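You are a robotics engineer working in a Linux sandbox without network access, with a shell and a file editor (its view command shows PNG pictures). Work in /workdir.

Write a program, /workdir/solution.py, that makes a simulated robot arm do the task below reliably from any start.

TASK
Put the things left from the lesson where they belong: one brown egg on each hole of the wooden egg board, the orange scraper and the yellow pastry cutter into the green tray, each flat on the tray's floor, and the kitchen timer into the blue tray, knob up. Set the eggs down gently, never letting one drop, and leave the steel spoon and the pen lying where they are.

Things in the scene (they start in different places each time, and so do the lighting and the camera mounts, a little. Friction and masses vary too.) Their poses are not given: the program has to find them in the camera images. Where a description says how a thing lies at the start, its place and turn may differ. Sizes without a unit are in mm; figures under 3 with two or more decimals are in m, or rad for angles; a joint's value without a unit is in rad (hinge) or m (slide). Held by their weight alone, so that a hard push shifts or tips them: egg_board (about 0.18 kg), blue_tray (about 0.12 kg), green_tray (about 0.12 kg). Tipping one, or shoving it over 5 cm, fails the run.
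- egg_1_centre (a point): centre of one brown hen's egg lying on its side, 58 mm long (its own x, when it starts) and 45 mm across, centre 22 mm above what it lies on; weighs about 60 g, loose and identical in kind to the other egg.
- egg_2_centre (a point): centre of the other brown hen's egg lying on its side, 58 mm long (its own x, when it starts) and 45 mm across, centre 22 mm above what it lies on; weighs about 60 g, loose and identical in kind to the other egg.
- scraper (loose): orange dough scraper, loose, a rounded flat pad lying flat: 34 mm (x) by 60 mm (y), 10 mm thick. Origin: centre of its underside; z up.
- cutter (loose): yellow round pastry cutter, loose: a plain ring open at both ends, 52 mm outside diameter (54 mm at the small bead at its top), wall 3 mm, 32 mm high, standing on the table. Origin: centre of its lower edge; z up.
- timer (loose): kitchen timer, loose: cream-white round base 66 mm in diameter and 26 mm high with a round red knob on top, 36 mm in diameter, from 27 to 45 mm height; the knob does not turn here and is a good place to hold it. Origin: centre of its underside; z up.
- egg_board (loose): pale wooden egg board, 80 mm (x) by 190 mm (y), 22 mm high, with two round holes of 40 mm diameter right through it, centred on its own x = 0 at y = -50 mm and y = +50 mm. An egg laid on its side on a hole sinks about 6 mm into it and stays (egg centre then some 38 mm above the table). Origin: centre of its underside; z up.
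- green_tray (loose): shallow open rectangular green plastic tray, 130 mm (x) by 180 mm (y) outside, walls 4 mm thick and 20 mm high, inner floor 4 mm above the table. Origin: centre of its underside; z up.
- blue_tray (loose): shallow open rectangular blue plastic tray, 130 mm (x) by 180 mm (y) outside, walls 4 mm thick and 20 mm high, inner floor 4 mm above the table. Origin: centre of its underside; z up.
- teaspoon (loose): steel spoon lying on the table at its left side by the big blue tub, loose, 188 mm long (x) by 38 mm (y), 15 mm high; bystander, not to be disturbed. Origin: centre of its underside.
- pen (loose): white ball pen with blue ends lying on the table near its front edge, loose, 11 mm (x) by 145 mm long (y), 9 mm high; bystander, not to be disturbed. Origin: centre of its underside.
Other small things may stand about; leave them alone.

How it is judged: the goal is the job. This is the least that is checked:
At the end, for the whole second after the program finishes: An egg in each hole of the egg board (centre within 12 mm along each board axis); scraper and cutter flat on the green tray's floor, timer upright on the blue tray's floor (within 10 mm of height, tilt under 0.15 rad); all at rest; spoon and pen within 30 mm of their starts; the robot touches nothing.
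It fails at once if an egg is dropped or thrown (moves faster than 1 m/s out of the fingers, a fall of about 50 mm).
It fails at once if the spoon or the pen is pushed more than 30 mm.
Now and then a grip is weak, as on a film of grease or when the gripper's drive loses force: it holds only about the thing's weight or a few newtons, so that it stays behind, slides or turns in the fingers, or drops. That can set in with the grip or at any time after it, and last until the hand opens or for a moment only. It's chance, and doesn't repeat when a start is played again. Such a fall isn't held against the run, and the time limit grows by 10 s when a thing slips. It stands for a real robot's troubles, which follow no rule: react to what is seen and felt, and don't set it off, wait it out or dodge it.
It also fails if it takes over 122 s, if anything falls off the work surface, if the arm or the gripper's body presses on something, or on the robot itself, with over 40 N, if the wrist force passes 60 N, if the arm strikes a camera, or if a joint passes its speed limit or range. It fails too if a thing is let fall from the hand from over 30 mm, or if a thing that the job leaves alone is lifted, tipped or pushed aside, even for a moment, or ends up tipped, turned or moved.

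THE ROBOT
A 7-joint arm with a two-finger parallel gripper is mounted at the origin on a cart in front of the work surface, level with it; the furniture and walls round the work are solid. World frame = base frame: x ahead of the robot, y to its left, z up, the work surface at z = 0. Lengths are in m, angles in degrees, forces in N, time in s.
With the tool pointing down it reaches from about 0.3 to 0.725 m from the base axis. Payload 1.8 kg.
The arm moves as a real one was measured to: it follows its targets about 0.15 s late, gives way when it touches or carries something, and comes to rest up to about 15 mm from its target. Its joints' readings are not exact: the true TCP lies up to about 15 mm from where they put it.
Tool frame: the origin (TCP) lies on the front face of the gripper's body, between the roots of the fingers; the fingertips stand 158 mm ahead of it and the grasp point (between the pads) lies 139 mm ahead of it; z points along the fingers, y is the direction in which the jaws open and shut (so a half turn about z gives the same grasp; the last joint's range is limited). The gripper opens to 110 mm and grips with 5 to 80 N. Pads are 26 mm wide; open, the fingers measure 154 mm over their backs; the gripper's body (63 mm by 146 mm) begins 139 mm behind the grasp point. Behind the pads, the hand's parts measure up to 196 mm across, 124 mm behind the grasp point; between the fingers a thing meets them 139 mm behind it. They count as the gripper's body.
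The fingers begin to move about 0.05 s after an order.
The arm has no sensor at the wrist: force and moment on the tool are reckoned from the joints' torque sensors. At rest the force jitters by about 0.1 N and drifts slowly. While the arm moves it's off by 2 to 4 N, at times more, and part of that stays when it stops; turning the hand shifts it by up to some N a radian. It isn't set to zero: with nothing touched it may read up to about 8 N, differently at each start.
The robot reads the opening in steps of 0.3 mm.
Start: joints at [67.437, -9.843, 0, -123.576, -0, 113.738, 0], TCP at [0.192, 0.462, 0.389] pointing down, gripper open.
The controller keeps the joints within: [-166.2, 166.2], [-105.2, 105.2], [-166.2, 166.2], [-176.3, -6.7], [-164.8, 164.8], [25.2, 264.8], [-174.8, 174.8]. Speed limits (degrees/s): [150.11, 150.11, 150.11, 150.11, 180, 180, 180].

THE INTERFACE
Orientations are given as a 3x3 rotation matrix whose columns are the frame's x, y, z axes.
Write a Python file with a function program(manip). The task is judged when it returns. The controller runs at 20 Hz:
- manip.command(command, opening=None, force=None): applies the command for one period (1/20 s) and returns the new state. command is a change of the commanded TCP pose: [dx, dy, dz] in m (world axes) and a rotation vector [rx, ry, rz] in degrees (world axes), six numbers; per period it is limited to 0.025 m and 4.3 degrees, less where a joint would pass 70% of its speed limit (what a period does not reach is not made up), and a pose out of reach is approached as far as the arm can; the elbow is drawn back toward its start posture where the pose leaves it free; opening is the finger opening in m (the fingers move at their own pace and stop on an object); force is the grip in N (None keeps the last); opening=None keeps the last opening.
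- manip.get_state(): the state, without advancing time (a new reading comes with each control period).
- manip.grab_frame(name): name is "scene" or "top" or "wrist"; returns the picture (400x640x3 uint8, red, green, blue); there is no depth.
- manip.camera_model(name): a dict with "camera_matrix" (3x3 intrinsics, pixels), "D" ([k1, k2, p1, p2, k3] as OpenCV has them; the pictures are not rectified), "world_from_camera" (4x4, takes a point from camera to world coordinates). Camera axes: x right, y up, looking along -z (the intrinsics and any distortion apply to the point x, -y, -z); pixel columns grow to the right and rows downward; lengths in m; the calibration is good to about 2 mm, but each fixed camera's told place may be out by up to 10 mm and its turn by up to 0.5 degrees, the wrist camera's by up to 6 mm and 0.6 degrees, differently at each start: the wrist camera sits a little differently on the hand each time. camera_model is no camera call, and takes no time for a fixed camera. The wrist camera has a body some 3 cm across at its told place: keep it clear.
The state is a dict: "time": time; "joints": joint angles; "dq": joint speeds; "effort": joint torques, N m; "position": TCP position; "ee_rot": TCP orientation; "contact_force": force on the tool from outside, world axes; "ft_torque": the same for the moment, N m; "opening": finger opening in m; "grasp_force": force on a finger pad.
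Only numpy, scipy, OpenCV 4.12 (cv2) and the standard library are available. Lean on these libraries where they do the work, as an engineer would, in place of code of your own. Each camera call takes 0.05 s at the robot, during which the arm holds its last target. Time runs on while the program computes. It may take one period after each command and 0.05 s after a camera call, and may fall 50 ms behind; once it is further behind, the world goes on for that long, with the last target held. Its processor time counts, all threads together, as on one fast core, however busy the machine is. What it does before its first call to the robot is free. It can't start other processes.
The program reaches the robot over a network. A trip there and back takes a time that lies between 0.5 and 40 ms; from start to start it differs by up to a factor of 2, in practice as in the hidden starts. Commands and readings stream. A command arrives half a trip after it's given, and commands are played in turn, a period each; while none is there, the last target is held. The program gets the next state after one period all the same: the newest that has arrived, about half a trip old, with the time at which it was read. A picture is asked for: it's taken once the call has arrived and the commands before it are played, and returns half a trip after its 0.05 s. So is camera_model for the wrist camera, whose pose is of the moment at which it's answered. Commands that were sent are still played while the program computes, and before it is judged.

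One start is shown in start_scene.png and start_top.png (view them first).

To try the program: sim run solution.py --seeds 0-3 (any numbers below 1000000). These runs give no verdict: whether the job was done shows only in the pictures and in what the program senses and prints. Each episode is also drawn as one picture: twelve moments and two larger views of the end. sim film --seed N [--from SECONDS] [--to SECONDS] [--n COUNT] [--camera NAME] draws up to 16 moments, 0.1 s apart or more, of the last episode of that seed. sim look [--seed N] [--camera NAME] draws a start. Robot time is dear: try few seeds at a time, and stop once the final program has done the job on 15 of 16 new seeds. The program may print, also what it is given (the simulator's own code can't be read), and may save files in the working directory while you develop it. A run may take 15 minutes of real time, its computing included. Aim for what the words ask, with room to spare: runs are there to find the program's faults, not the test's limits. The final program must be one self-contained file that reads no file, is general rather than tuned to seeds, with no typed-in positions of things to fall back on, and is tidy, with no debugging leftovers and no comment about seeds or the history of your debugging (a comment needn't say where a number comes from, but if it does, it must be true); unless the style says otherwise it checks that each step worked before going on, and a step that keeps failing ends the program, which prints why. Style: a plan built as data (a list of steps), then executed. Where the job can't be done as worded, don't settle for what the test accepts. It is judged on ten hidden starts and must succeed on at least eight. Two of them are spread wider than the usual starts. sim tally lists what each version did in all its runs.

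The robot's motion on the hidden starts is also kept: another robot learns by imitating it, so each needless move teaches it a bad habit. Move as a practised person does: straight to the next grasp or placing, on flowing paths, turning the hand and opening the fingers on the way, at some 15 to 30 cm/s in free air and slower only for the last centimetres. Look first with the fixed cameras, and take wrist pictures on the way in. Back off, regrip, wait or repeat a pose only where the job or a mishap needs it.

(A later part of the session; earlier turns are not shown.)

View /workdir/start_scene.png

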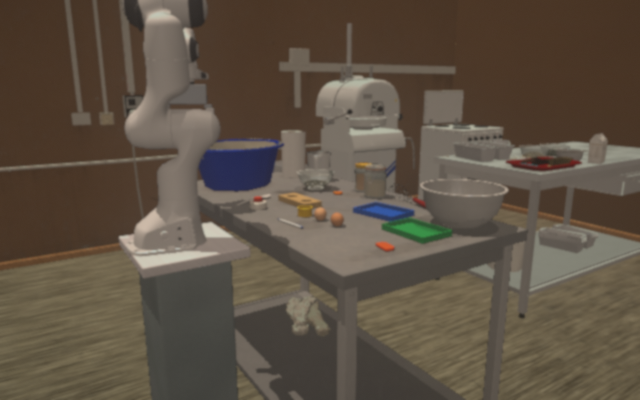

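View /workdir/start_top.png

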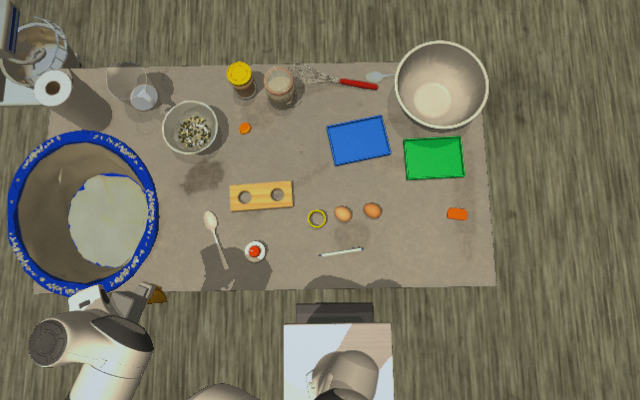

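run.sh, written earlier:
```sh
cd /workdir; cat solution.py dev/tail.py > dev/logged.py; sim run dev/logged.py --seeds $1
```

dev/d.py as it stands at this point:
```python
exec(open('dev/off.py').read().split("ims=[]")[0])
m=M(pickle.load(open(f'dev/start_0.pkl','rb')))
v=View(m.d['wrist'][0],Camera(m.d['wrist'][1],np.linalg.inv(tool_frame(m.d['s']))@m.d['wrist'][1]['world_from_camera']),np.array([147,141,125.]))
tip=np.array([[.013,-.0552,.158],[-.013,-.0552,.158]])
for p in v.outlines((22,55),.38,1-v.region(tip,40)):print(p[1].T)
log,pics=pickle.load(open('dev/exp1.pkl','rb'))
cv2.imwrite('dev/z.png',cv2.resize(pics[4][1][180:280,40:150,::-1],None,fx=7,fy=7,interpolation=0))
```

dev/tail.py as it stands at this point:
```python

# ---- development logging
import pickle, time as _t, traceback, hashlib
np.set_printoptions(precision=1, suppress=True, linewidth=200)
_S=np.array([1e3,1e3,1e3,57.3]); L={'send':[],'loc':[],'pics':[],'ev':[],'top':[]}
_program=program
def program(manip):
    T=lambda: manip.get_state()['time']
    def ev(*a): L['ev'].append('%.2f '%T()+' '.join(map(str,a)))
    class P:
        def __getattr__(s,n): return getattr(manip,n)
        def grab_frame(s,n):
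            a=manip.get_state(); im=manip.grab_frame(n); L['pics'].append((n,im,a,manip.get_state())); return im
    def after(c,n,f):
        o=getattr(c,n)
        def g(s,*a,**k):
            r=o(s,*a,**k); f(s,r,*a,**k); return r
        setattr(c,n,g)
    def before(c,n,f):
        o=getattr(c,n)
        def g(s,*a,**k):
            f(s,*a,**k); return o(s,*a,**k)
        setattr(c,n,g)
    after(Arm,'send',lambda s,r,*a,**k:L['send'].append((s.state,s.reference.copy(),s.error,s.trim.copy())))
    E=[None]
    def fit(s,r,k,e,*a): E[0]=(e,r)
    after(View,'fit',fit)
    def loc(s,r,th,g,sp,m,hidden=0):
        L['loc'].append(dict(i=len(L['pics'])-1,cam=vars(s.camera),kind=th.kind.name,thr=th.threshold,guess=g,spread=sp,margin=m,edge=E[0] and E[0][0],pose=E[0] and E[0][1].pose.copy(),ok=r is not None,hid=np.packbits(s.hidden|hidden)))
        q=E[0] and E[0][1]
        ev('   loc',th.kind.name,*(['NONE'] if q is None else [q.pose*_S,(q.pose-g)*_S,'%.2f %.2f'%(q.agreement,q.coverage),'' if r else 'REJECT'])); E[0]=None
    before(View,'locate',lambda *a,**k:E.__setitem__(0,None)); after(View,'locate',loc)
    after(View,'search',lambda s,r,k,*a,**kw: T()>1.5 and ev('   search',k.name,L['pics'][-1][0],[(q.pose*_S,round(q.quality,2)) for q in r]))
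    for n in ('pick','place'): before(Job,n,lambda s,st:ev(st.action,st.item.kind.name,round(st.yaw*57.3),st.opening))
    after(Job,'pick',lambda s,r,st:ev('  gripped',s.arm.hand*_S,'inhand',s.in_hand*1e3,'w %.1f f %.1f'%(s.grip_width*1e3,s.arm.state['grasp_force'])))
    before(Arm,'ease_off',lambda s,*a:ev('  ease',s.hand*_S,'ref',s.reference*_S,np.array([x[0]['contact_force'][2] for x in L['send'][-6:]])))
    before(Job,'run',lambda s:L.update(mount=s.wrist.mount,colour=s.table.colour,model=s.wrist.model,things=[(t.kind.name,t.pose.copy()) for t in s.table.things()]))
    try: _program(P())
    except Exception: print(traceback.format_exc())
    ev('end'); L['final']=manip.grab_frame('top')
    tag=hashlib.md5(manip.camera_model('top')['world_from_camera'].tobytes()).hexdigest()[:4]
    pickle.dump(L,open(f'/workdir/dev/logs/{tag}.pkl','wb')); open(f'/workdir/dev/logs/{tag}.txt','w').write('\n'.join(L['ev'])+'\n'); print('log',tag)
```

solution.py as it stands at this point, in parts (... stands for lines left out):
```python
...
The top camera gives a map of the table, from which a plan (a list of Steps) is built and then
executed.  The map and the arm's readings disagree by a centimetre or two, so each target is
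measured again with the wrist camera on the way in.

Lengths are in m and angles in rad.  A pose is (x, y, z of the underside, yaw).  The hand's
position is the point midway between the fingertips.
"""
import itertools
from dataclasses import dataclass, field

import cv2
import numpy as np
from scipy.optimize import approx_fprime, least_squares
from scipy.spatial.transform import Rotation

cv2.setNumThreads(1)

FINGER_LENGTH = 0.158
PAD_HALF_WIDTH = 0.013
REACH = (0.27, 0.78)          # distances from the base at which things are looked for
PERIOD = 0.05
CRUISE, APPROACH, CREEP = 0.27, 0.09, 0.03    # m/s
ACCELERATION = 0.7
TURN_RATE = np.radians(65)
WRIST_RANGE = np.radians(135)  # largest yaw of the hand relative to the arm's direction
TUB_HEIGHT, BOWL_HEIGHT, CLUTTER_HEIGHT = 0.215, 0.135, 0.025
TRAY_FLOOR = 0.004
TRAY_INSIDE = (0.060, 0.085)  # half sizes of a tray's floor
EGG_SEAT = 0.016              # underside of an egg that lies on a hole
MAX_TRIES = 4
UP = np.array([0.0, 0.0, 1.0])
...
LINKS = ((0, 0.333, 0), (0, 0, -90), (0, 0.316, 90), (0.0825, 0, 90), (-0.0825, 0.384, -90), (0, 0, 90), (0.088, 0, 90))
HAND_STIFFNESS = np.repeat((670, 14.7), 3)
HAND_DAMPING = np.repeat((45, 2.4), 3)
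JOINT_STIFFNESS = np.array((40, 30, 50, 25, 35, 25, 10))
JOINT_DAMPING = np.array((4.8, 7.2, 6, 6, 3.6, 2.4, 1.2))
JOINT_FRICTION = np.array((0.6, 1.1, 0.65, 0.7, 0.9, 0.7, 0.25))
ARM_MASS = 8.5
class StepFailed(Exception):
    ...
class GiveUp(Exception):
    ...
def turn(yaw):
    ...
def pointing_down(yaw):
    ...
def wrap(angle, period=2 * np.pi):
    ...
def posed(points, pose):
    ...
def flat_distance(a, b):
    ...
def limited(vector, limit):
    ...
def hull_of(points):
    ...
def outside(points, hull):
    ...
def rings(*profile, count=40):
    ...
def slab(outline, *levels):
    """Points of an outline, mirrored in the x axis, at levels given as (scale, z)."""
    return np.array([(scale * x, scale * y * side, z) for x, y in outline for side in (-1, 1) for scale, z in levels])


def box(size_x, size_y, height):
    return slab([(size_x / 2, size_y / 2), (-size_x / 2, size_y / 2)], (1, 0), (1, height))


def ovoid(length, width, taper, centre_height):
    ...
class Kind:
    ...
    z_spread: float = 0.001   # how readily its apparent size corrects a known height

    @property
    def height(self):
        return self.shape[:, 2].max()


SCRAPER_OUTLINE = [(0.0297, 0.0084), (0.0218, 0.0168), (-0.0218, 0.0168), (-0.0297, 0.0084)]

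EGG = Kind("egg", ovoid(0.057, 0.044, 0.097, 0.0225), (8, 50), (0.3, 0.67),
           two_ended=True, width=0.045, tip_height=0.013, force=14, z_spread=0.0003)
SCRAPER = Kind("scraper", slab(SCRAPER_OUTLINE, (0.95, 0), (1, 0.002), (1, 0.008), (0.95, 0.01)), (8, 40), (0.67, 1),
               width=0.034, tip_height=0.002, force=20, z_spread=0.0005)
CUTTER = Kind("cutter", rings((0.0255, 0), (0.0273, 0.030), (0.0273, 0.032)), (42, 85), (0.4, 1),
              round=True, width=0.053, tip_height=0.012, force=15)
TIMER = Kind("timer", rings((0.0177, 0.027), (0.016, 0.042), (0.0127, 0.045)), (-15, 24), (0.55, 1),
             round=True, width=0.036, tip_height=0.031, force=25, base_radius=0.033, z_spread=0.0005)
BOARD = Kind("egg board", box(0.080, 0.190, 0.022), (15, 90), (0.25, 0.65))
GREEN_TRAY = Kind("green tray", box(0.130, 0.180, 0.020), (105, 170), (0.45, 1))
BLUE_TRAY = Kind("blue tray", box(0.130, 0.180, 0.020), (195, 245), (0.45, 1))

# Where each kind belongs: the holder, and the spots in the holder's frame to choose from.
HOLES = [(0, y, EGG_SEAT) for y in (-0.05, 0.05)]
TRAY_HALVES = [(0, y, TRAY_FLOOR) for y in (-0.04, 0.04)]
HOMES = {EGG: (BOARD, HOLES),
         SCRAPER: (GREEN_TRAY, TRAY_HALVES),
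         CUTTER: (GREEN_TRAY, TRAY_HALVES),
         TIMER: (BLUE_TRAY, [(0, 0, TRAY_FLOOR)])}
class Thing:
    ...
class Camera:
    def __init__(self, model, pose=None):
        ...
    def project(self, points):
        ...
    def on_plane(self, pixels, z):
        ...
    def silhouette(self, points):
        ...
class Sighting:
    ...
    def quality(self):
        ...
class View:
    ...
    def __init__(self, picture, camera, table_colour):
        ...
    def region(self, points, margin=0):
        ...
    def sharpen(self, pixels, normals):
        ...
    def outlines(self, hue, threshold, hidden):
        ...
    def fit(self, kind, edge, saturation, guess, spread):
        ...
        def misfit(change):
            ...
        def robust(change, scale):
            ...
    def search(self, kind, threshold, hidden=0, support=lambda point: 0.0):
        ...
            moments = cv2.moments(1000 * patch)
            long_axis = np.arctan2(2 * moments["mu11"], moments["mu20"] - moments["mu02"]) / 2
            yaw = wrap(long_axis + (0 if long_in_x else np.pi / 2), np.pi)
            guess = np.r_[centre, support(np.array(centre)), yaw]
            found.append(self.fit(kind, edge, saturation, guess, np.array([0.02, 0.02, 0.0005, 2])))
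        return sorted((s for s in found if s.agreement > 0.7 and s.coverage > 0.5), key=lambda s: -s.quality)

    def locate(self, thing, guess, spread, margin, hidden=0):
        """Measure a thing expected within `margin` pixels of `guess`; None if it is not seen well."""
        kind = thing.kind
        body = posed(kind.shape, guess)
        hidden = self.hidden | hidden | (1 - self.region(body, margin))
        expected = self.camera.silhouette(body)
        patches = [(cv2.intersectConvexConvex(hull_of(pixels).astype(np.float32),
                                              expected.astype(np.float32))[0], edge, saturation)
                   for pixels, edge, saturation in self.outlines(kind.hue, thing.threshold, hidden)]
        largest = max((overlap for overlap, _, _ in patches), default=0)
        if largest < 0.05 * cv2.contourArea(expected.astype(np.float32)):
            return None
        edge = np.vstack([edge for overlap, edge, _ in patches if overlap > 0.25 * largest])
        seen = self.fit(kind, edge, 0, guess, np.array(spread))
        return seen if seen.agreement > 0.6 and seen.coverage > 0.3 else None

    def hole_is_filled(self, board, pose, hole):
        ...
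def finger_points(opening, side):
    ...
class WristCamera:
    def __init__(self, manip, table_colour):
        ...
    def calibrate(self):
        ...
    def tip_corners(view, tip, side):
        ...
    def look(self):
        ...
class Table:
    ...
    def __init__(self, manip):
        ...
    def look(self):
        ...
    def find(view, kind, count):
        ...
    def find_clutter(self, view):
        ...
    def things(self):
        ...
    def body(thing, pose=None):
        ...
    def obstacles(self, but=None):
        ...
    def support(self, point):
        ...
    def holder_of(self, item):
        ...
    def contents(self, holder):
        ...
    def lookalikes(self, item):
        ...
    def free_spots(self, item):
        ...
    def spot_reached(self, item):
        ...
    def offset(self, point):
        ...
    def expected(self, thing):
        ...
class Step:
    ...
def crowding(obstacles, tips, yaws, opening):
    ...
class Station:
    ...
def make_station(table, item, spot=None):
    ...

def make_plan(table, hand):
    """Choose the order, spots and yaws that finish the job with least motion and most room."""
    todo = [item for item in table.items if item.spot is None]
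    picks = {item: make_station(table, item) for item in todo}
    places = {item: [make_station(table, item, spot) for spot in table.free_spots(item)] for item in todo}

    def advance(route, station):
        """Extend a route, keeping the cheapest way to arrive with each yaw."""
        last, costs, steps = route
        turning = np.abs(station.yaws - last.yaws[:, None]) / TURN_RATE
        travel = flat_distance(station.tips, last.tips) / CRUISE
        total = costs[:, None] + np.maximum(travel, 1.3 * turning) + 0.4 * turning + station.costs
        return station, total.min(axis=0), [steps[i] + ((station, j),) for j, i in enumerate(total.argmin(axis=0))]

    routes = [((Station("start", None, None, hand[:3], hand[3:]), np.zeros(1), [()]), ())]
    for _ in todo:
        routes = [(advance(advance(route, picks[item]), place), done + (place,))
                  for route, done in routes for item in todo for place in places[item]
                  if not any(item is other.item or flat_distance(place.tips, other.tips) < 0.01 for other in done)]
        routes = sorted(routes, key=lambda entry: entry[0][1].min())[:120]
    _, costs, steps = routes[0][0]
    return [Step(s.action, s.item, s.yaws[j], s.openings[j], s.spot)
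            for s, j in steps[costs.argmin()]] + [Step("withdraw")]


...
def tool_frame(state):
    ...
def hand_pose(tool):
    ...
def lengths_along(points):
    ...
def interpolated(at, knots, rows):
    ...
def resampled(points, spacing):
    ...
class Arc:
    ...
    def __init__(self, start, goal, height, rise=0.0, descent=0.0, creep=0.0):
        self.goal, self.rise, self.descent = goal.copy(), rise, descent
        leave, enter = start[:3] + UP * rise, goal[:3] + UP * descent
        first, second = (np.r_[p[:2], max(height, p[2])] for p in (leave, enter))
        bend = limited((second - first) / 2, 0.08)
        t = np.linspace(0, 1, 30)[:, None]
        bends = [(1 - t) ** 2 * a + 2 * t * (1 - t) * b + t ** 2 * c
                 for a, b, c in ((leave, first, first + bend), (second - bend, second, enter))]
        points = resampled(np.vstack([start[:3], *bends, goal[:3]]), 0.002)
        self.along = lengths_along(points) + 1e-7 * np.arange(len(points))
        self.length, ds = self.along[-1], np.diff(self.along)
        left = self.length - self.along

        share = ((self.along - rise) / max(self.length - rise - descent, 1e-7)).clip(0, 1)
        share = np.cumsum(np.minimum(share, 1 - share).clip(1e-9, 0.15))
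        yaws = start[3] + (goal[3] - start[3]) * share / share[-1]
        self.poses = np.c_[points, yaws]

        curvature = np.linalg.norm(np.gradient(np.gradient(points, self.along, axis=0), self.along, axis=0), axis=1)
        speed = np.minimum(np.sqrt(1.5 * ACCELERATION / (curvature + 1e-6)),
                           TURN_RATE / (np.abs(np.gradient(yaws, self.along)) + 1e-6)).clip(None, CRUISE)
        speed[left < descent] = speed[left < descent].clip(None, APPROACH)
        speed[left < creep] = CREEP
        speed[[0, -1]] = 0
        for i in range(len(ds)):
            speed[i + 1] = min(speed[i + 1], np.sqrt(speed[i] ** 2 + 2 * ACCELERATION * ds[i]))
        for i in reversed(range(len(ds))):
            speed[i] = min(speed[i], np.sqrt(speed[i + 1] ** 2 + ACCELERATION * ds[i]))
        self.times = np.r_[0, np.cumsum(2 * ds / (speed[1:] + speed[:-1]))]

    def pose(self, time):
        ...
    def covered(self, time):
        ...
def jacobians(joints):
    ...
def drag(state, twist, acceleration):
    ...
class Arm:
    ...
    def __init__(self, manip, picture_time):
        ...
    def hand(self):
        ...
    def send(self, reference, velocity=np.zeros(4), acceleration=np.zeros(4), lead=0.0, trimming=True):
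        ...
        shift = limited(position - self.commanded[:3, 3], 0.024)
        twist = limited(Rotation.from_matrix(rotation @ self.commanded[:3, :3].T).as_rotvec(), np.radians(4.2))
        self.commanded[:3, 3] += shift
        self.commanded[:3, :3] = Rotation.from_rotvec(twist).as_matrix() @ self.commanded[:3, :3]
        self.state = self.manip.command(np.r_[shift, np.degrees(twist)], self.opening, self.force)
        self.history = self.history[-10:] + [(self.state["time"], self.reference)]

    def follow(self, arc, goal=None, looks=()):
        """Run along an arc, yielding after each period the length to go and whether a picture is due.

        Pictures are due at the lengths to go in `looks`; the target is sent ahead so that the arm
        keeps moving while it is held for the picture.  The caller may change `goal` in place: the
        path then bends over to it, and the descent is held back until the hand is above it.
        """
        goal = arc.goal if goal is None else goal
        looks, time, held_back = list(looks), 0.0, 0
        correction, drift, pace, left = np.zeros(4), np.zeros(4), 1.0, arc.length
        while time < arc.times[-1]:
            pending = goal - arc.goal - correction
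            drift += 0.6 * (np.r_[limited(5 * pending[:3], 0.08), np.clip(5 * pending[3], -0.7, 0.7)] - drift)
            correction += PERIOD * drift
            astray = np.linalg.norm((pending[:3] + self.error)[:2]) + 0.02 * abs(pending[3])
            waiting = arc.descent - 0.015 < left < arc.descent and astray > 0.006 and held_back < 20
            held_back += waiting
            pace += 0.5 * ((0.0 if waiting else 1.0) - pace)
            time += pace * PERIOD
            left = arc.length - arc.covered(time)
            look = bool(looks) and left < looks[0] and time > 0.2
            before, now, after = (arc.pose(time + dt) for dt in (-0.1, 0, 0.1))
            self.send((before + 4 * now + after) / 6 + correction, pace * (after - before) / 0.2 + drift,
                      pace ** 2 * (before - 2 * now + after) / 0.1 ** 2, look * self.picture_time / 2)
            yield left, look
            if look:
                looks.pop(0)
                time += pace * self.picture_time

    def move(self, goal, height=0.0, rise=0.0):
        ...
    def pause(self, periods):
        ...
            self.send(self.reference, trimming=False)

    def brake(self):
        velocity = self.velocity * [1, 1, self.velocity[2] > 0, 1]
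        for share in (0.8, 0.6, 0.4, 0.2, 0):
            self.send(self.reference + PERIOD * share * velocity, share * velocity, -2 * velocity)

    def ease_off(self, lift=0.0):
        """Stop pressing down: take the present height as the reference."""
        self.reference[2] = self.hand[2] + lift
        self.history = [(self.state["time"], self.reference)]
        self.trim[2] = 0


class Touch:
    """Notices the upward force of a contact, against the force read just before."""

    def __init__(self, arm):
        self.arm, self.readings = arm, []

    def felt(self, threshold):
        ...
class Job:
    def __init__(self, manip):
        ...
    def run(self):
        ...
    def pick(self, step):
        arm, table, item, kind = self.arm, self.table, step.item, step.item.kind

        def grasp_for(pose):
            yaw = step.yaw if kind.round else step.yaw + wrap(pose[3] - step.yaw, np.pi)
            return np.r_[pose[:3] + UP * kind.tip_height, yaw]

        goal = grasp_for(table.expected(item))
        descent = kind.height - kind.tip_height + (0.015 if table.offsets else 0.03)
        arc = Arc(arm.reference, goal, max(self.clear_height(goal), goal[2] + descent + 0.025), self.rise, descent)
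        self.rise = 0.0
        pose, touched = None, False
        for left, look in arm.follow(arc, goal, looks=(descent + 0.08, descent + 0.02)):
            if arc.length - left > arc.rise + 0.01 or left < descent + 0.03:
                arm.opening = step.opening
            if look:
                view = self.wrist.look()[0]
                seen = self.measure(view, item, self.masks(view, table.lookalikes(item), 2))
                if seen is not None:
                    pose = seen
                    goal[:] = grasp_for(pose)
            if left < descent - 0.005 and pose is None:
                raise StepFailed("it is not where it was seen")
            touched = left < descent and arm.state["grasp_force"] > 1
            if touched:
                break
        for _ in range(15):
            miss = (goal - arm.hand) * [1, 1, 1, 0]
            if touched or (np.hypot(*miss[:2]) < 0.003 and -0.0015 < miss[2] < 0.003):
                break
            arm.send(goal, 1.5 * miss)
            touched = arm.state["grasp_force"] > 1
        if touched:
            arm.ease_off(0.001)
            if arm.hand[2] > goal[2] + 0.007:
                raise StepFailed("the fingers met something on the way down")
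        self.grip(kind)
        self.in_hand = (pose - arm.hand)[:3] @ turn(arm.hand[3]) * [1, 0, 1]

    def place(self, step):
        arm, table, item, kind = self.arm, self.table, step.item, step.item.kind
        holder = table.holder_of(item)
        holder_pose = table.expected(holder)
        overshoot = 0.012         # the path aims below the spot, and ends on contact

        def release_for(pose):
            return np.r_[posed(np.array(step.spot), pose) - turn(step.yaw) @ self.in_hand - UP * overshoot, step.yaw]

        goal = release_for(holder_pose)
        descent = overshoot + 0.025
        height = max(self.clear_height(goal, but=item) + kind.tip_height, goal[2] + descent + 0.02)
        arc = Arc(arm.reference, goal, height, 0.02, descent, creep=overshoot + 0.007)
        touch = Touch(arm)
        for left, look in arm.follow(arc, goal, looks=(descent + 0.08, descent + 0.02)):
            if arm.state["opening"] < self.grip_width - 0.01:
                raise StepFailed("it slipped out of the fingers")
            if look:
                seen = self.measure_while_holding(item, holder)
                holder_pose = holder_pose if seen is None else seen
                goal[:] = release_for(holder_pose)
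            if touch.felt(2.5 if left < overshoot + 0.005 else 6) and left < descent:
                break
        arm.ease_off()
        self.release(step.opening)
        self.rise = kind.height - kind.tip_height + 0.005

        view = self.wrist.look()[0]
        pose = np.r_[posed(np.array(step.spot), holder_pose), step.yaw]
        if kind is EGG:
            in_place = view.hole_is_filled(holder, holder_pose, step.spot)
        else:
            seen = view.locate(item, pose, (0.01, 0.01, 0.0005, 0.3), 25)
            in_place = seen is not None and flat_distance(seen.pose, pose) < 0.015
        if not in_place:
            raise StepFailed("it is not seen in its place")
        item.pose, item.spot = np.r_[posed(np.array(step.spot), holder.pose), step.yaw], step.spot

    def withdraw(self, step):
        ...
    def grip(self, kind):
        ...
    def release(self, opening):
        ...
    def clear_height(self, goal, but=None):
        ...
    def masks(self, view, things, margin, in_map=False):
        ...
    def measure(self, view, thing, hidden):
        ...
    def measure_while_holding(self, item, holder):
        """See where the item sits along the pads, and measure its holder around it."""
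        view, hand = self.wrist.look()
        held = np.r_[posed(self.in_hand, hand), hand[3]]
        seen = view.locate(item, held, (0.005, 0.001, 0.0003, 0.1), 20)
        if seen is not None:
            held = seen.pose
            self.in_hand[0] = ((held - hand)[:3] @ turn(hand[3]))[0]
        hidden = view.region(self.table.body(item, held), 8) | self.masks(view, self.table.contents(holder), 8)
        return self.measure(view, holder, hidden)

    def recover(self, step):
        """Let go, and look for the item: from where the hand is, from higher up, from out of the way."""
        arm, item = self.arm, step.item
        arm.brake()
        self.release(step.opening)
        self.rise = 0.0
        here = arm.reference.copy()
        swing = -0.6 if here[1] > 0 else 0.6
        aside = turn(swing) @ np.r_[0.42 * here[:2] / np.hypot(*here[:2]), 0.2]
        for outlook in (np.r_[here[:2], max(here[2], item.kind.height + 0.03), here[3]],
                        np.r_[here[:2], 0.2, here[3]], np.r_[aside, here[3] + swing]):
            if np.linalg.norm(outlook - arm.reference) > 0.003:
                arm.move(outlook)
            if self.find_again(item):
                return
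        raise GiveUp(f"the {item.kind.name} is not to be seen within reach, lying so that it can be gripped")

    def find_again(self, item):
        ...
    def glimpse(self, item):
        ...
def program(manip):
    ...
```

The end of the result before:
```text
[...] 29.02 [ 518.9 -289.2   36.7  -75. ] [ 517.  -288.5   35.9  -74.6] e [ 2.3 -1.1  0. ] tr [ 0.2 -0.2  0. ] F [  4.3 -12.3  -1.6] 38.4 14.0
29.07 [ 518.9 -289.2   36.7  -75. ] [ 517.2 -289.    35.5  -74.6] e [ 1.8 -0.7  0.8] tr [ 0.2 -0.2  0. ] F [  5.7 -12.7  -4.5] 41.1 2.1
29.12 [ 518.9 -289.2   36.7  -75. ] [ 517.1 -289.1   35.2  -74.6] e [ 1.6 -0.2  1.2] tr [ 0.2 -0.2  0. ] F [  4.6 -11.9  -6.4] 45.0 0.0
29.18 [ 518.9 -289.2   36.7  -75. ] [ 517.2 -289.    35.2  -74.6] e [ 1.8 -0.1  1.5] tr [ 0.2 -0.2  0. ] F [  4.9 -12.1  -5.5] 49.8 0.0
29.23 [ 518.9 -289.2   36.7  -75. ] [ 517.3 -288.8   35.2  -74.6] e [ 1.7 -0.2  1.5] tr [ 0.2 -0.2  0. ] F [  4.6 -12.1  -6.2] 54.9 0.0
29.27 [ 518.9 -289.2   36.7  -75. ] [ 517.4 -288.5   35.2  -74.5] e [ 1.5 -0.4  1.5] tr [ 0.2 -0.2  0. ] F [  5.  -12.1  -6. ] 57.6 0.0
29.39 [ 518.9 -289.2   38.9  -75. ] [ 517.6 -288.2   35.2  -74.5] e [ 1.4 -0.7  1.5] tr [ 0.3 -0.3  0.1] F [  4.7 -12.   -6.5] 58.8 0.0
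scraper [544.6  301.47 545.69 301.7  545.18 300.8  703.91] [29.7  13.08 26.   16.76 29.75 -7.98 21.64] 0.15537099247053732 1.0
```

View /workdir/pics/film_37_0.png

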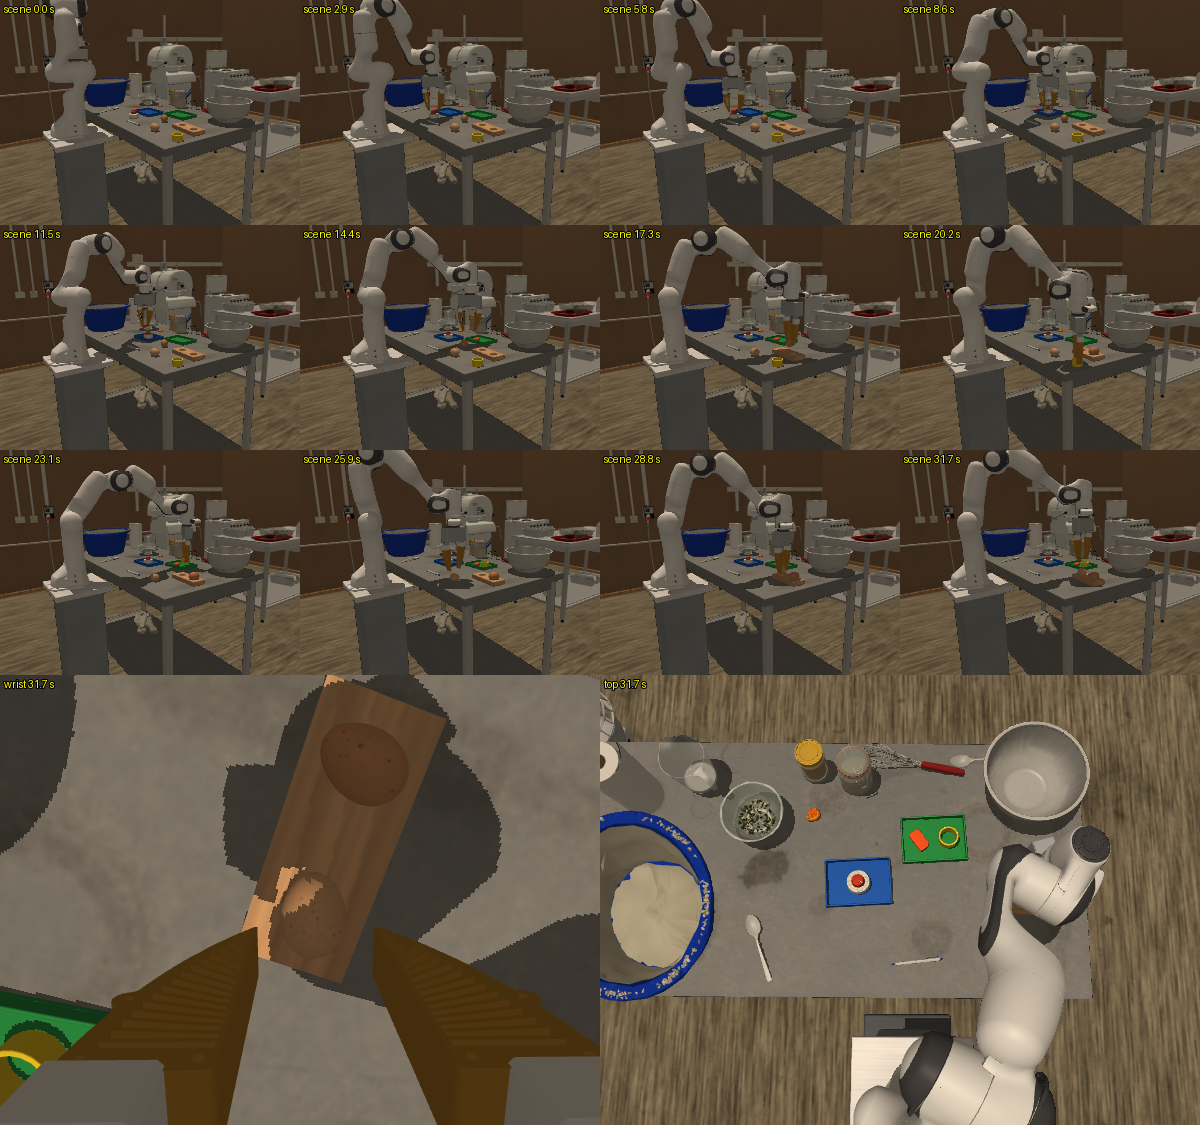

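```bash
cd /workdir; cat > dev/ed.py <<'E'
s=open('/workdir/solution.py').read()
def rep(a,b,n=1):
    global s
    assert s.count(a)==n,(s.count(a),a)
    s=s.replace(a,b)
def between(a,b,new):
    global s
    i=s.index(a);j=s.index(b,i);s=s[:i]+new+s[j:]
def save():open('/workdir/solution.py','w').write(s)
E
python3 - <<'E'
exec(open('/workdir/dev/ed.py').read())
rep("mirrored in the x axis","mirrored in the y axis");rep("(scale * x, scale * y * side, z)","(scale * x * side, scale * y, z)")
rep("(-size_x / 2, size_y / 2)]","(size_x / 2, -size_y / 2)]")
between("SCRAPER_OUTLINE =","\n","SCRAPER_OUTLINE = [(0.026, 0.0168), (0.0297, 0.013), (0.0297, -0.008), (0.0216, -0.0168)]")
rep("tip_height=0.002,","tip_height=0.0035,");rep("tip_height=0.031,","tip_height=0.032,")
rep("0.27, 0.09, 0.03 ","0.27, 0.09, 0.025")
between("    def ease_off","class Touch",'''    def ease_off(self, lift):
        """Stop pressing down, and hold the hand just above where it is."""
        self.reference[2] = self.hand[2] + lift
        self.history = [(self.state["time"], self.reference)]
        self.trim[2] = 0
        self.send(self.reference, np.r_[UP * 0.01, 0], trimming=False)


''')
rep("arm.ease_off()","arm.ease_off(0.002)");rep("arm.ease_off(0.001)","arm.ease_off(0.003)")
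rep('["grasp_force"] > 1','["grasp_force"] > 0.5',2)
rep("-0.0015 < miss[2] < 0.003","-0.0015 < miss[2] < 0.004")
rep("goal=None, looks=()):","goal=None, looks=(), slack=0.008):");rep("astray > 0.006","astray > slack")
rep("until the hand is above it.","until the hand is within `slack` of it.")
rep("""        for left, look in arm.follow(arc, goal, looks=(descent + 0.08, descent + 0.02)):
            if arc.length""","""        slack = (step.opening - kind.width) / 2 - 0.003
        for left, look in arm.follow(arc, goal, (descent + 0.08, descent + 0.02), slack):
            if arc.length""")
rep("""        first, second = (np.r_""","""        if flat_distance(start, goal) < 0.025:
            height = -np.inf
        first, second = (np.r_""")
rep("        if flat_distance(start, goal) < 0.025:\n            height = -np.inf\n","        if flat_distance(start, goal) < 0.025:      # nothing to pass over\n            height = enter[2]\n")
rep("def locate(self, thing, guess, spread, margin, hidden=0):","def locate(self, thing, guess, spread, margin, hidden=0, coverage=0.3):");rep("seen.coverage > 0.3 else","seen.coverage > coverage else")
rep("(0.005, 0.001, 0.0003, 0.1), 20)","(0.005, 0.001, 0.0003, 0.1), 20, coverage=0.2)")
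rep("if left < descent - 0.005 and pose is None:","if left < descent - 0.005 and looked and pose is None:")
rep("pose, touched = None, False","pose, looked, touched = None, False, False");rep("""                view = self.wrist.look()[0]
                seen = self.measure(view, item""","""                view, looked = self.wrist.look()[0], True
                seen = self.measure(view, item""")
rep("""        self.release(step.opening)
        self.rise = 0.0
        here""","""        if arm.state["opening"] > item.kind.width / 2:      # fingers shut on nothing are opened higher up
            self.release(step.opening)
        self.rise = 0.0
        here""")
rep("""                arm.move(outlook)
""","""                arm.move(outlook)
            if arm.opening < step.opening:
                self.release(step.opening)
""")
rep("max(here[2], item.kind.height + 0.03)","max(here[2], item.kind.height + 0.04)")
between("    def advance(route","        return station, total",'''    tall = table.clutter[table.clutter[:, 2] > 2 * CLUTTER_HEIGHT]

    @functools.cache
    def leg_costs(a, b):
        """Cost of going from station a to station b, for each pair of yaws."""
        change = b.yaws - a.yaws[:, None]
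        turning = np.abs(change) / TURN_RATE
        sweep, samples = 0, np.radians(np.arange(-180, 180, 15))
        for way, turned in ((0.1, 0.2), (0.3, 0.35), (0.7, 0.65), (0.9, 0.8)):
            near = crowding(tall, a.tips + way * (b.tips - a.tips) + UP * 0.04, samples, 0.07)
            sweep = np.maximum(sweep, np.interp(a.yaws[:, None] + turned * change, samples, near, period=2 * np.pi))
        return np.maximum(flat_distance(a.tips, b.tips) / CRUISE, 1.3 * turning) + 0.4 * turning + sweep

    def advance(route, station):
        """Extend a route, keeping the cheapest way to arrive with each yaw."""
        last, costs, steps = route
        total = costs[:, None] + leg_costs(last, station) + station.costs
''')
rep("for item in todo}\n\n    tall","for item in todo}\n    tall")
rep("import itertools","import functools")
save()
E
sed -i 's/def loc(s,r,th,g,sp,m,hidden=0)/def loc(s,r,th,g,sp,m,hidden=0,**kw)/' dev/tail.py
export OPENBLAS_NUM_THREADS=1; python3 dev/off.py | grep -E "\(|the"; cat > dev/d.py <<'E'
exec(open('dev/off.py').read().split("ims=[]")[0])
j=Job(M(pickle.load(open(f'dev/start_28.pkl','rb'))));T=j.table
s=make_station(T,T.items[0],HOLES[1]);print(s.tips*1e3,np.degrees(s.yaws),s.costs)
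for h in (TUB_HEIGHT,BOWL_HEIGHT):
    P=T.clutter[abs(T.clutter[:,2]-h)<.001];print((P[flat_distance(P,s.tips).argmin()]-s.tips)*1e3)
E
python3 dev/d.py; bash dev/run.sh 26,28,29,30
```

```text
2 0.31 0.09 [2.7 5.1 1.4] t7 t-22 e-25(1.7) e-30 e-28 e-15 c-15 c0 s1 s0
10 0.31 0.13 [ 3.3  5.1 -2.6] s96 s45 e45 e30 c15 c0 t-38 t-38 e-72 e-53(0.8)
12 0.30 0.08 [-1.6  1.7  4.3] e122 e38 e32 e0 c-30 c-30 s-40(0.4) s-30 t-30 t-30
14 0.30 0.08 [-0.3 -2.6  3.1] e47 e22 t0 t0 e-5 e-22 s-54 s-53 c-53 c-90(0.9)
17 0.28 0.13 [3.6 0.1 4.3] s93 s45 c38 c38 e18 e38(0.4) t38 t38 e33 e30
23 0.27 0.08 [ 1.6 -0.1 -1.7] e92 e82 e81(0.4) e38 t15 t15 c15 c7 s7 s7
24 0.27 0.10 [-5.   5.7 -1.2] s74(0.7) s53 c0 c0 e-28 e-38 e-54 e-22 t-22 t-22
25 0.27 0.08 [5.1 2.6 1.8] e59(5.2) e0 c0 c0 e-11 e-7 t-7 t30 s59 s60
28 0.31 0.09 [-3.6  3.2 -1.6] t38 t0 s-9 s-30 c-38 c-45 e-78 e15 e11 e0(3.8)
29 0.36 0.10 [3.1 0.5 3.3] e77(4.8) e-7 c-7 c7 e16 e7(0.6) t7 t7 s8 s45
30 0.33 0.10 [ 2.5  1.3 -2.2] t68 t68 c68 c90 s121 s98 e78(12.1) e45 e41 e22(2.3)
[600.2 412.   28.9] [-97.5 -90.  -82.5 -75.  -67.5 -60.  -52.5 -45.  -37.5 -30.  -22.5 -15.   -7.5   0.    7.5  15.   22.5  30.   37.5  45.   52.5  60.   67.5  75.   82.5  90.   97.5 105.  112.5 120.  127.5 135.  142.5
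 150.  157.5 165. ] [20.6 19.7 20.1 20.6 19.5 19.5 19.2 17.3 14.9 13.9 10.4  7.6  5.4  3.9  4.1  4.5  5.1  7.  10.  12.2 13.6 16.3 18.6 19.6 20.4 19.5 19.9 20.5 19.4 19.5 19.2 17.3 15.  14.5 15.2 12.8]
[-52.8  87.2 186.1]
[ 32.6  -3.3 106.1]
seed 26: ran (16.71 s, 0.5 s of it while the program computed)
  peaks (forces smoothed over 0.04 s; joint_speed as a share of its limit): {'wrist_N': 17.07, 'joint_speed': 0.24}
  printed:
    pick egg: the fingers met something on the way down
    pick egg: the fingers met something on the way down
    pick egg: it is not where it was seen
    pick egg: it is not where it was seen
    stopped: 4 tries with the egg failed, the last because it is not where it was seen
    log 3e32
seed 28: ran (29.03 s, 0.33 s of it while the program computed)
  peaks (forces smoothed over 0.04 s; joint_speed as a share of its limit): {'wrist_N': 9.59, 'joint_speed': 0.43}
  printed:
    done: everything is in its place
    log 1db7
seed 29: ran (27.97 s, 0.38 s of it while the program computed)
  peaks (forces smoothed over 0.04 s; joint_speed as a share of its limit): {'wrist_N': 24.59, 'joint_speed': 0.46}
  printed:
    pick cutter: it is not where it was seen
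    pick scraper: the fingers met something on the way down
    pick scraper: it is not where it was seen
    pick scraper: it is not where it was seen
    pick scraper: it is not where it was seen
    stopped: 4 tries with the scraper failed, the last because it is not where it was seen
    log 967e
seed 30: ran (14.94 s, 0.52 s of it while the program computed)
  peaks (forces smoothed over 0.04 s; joint_speed as a share of its limit): {'wrist_N': 21.07, 'joint_speed': 0.24}
  printed:
    pick timer: the fingers met something on the way down
    pick timer: it is not where it was seen
    pick timer: it is not where it was seen
    pick timer: it is not where it was seen
    stopped: 4 tries with the timer failed, the last because it is not where it was seen
    log e675
seed 26 drawn, picture: /workdir/pics/film_41_26.png
seed 28 drawn, picture: /workdir/pics/film_41_28.png
seed 29 drawn, picture: /workdir/pics/film_41_29.png
seed 30 drawn, picture: /workdir/pics/film_41_30.png
4 run
```

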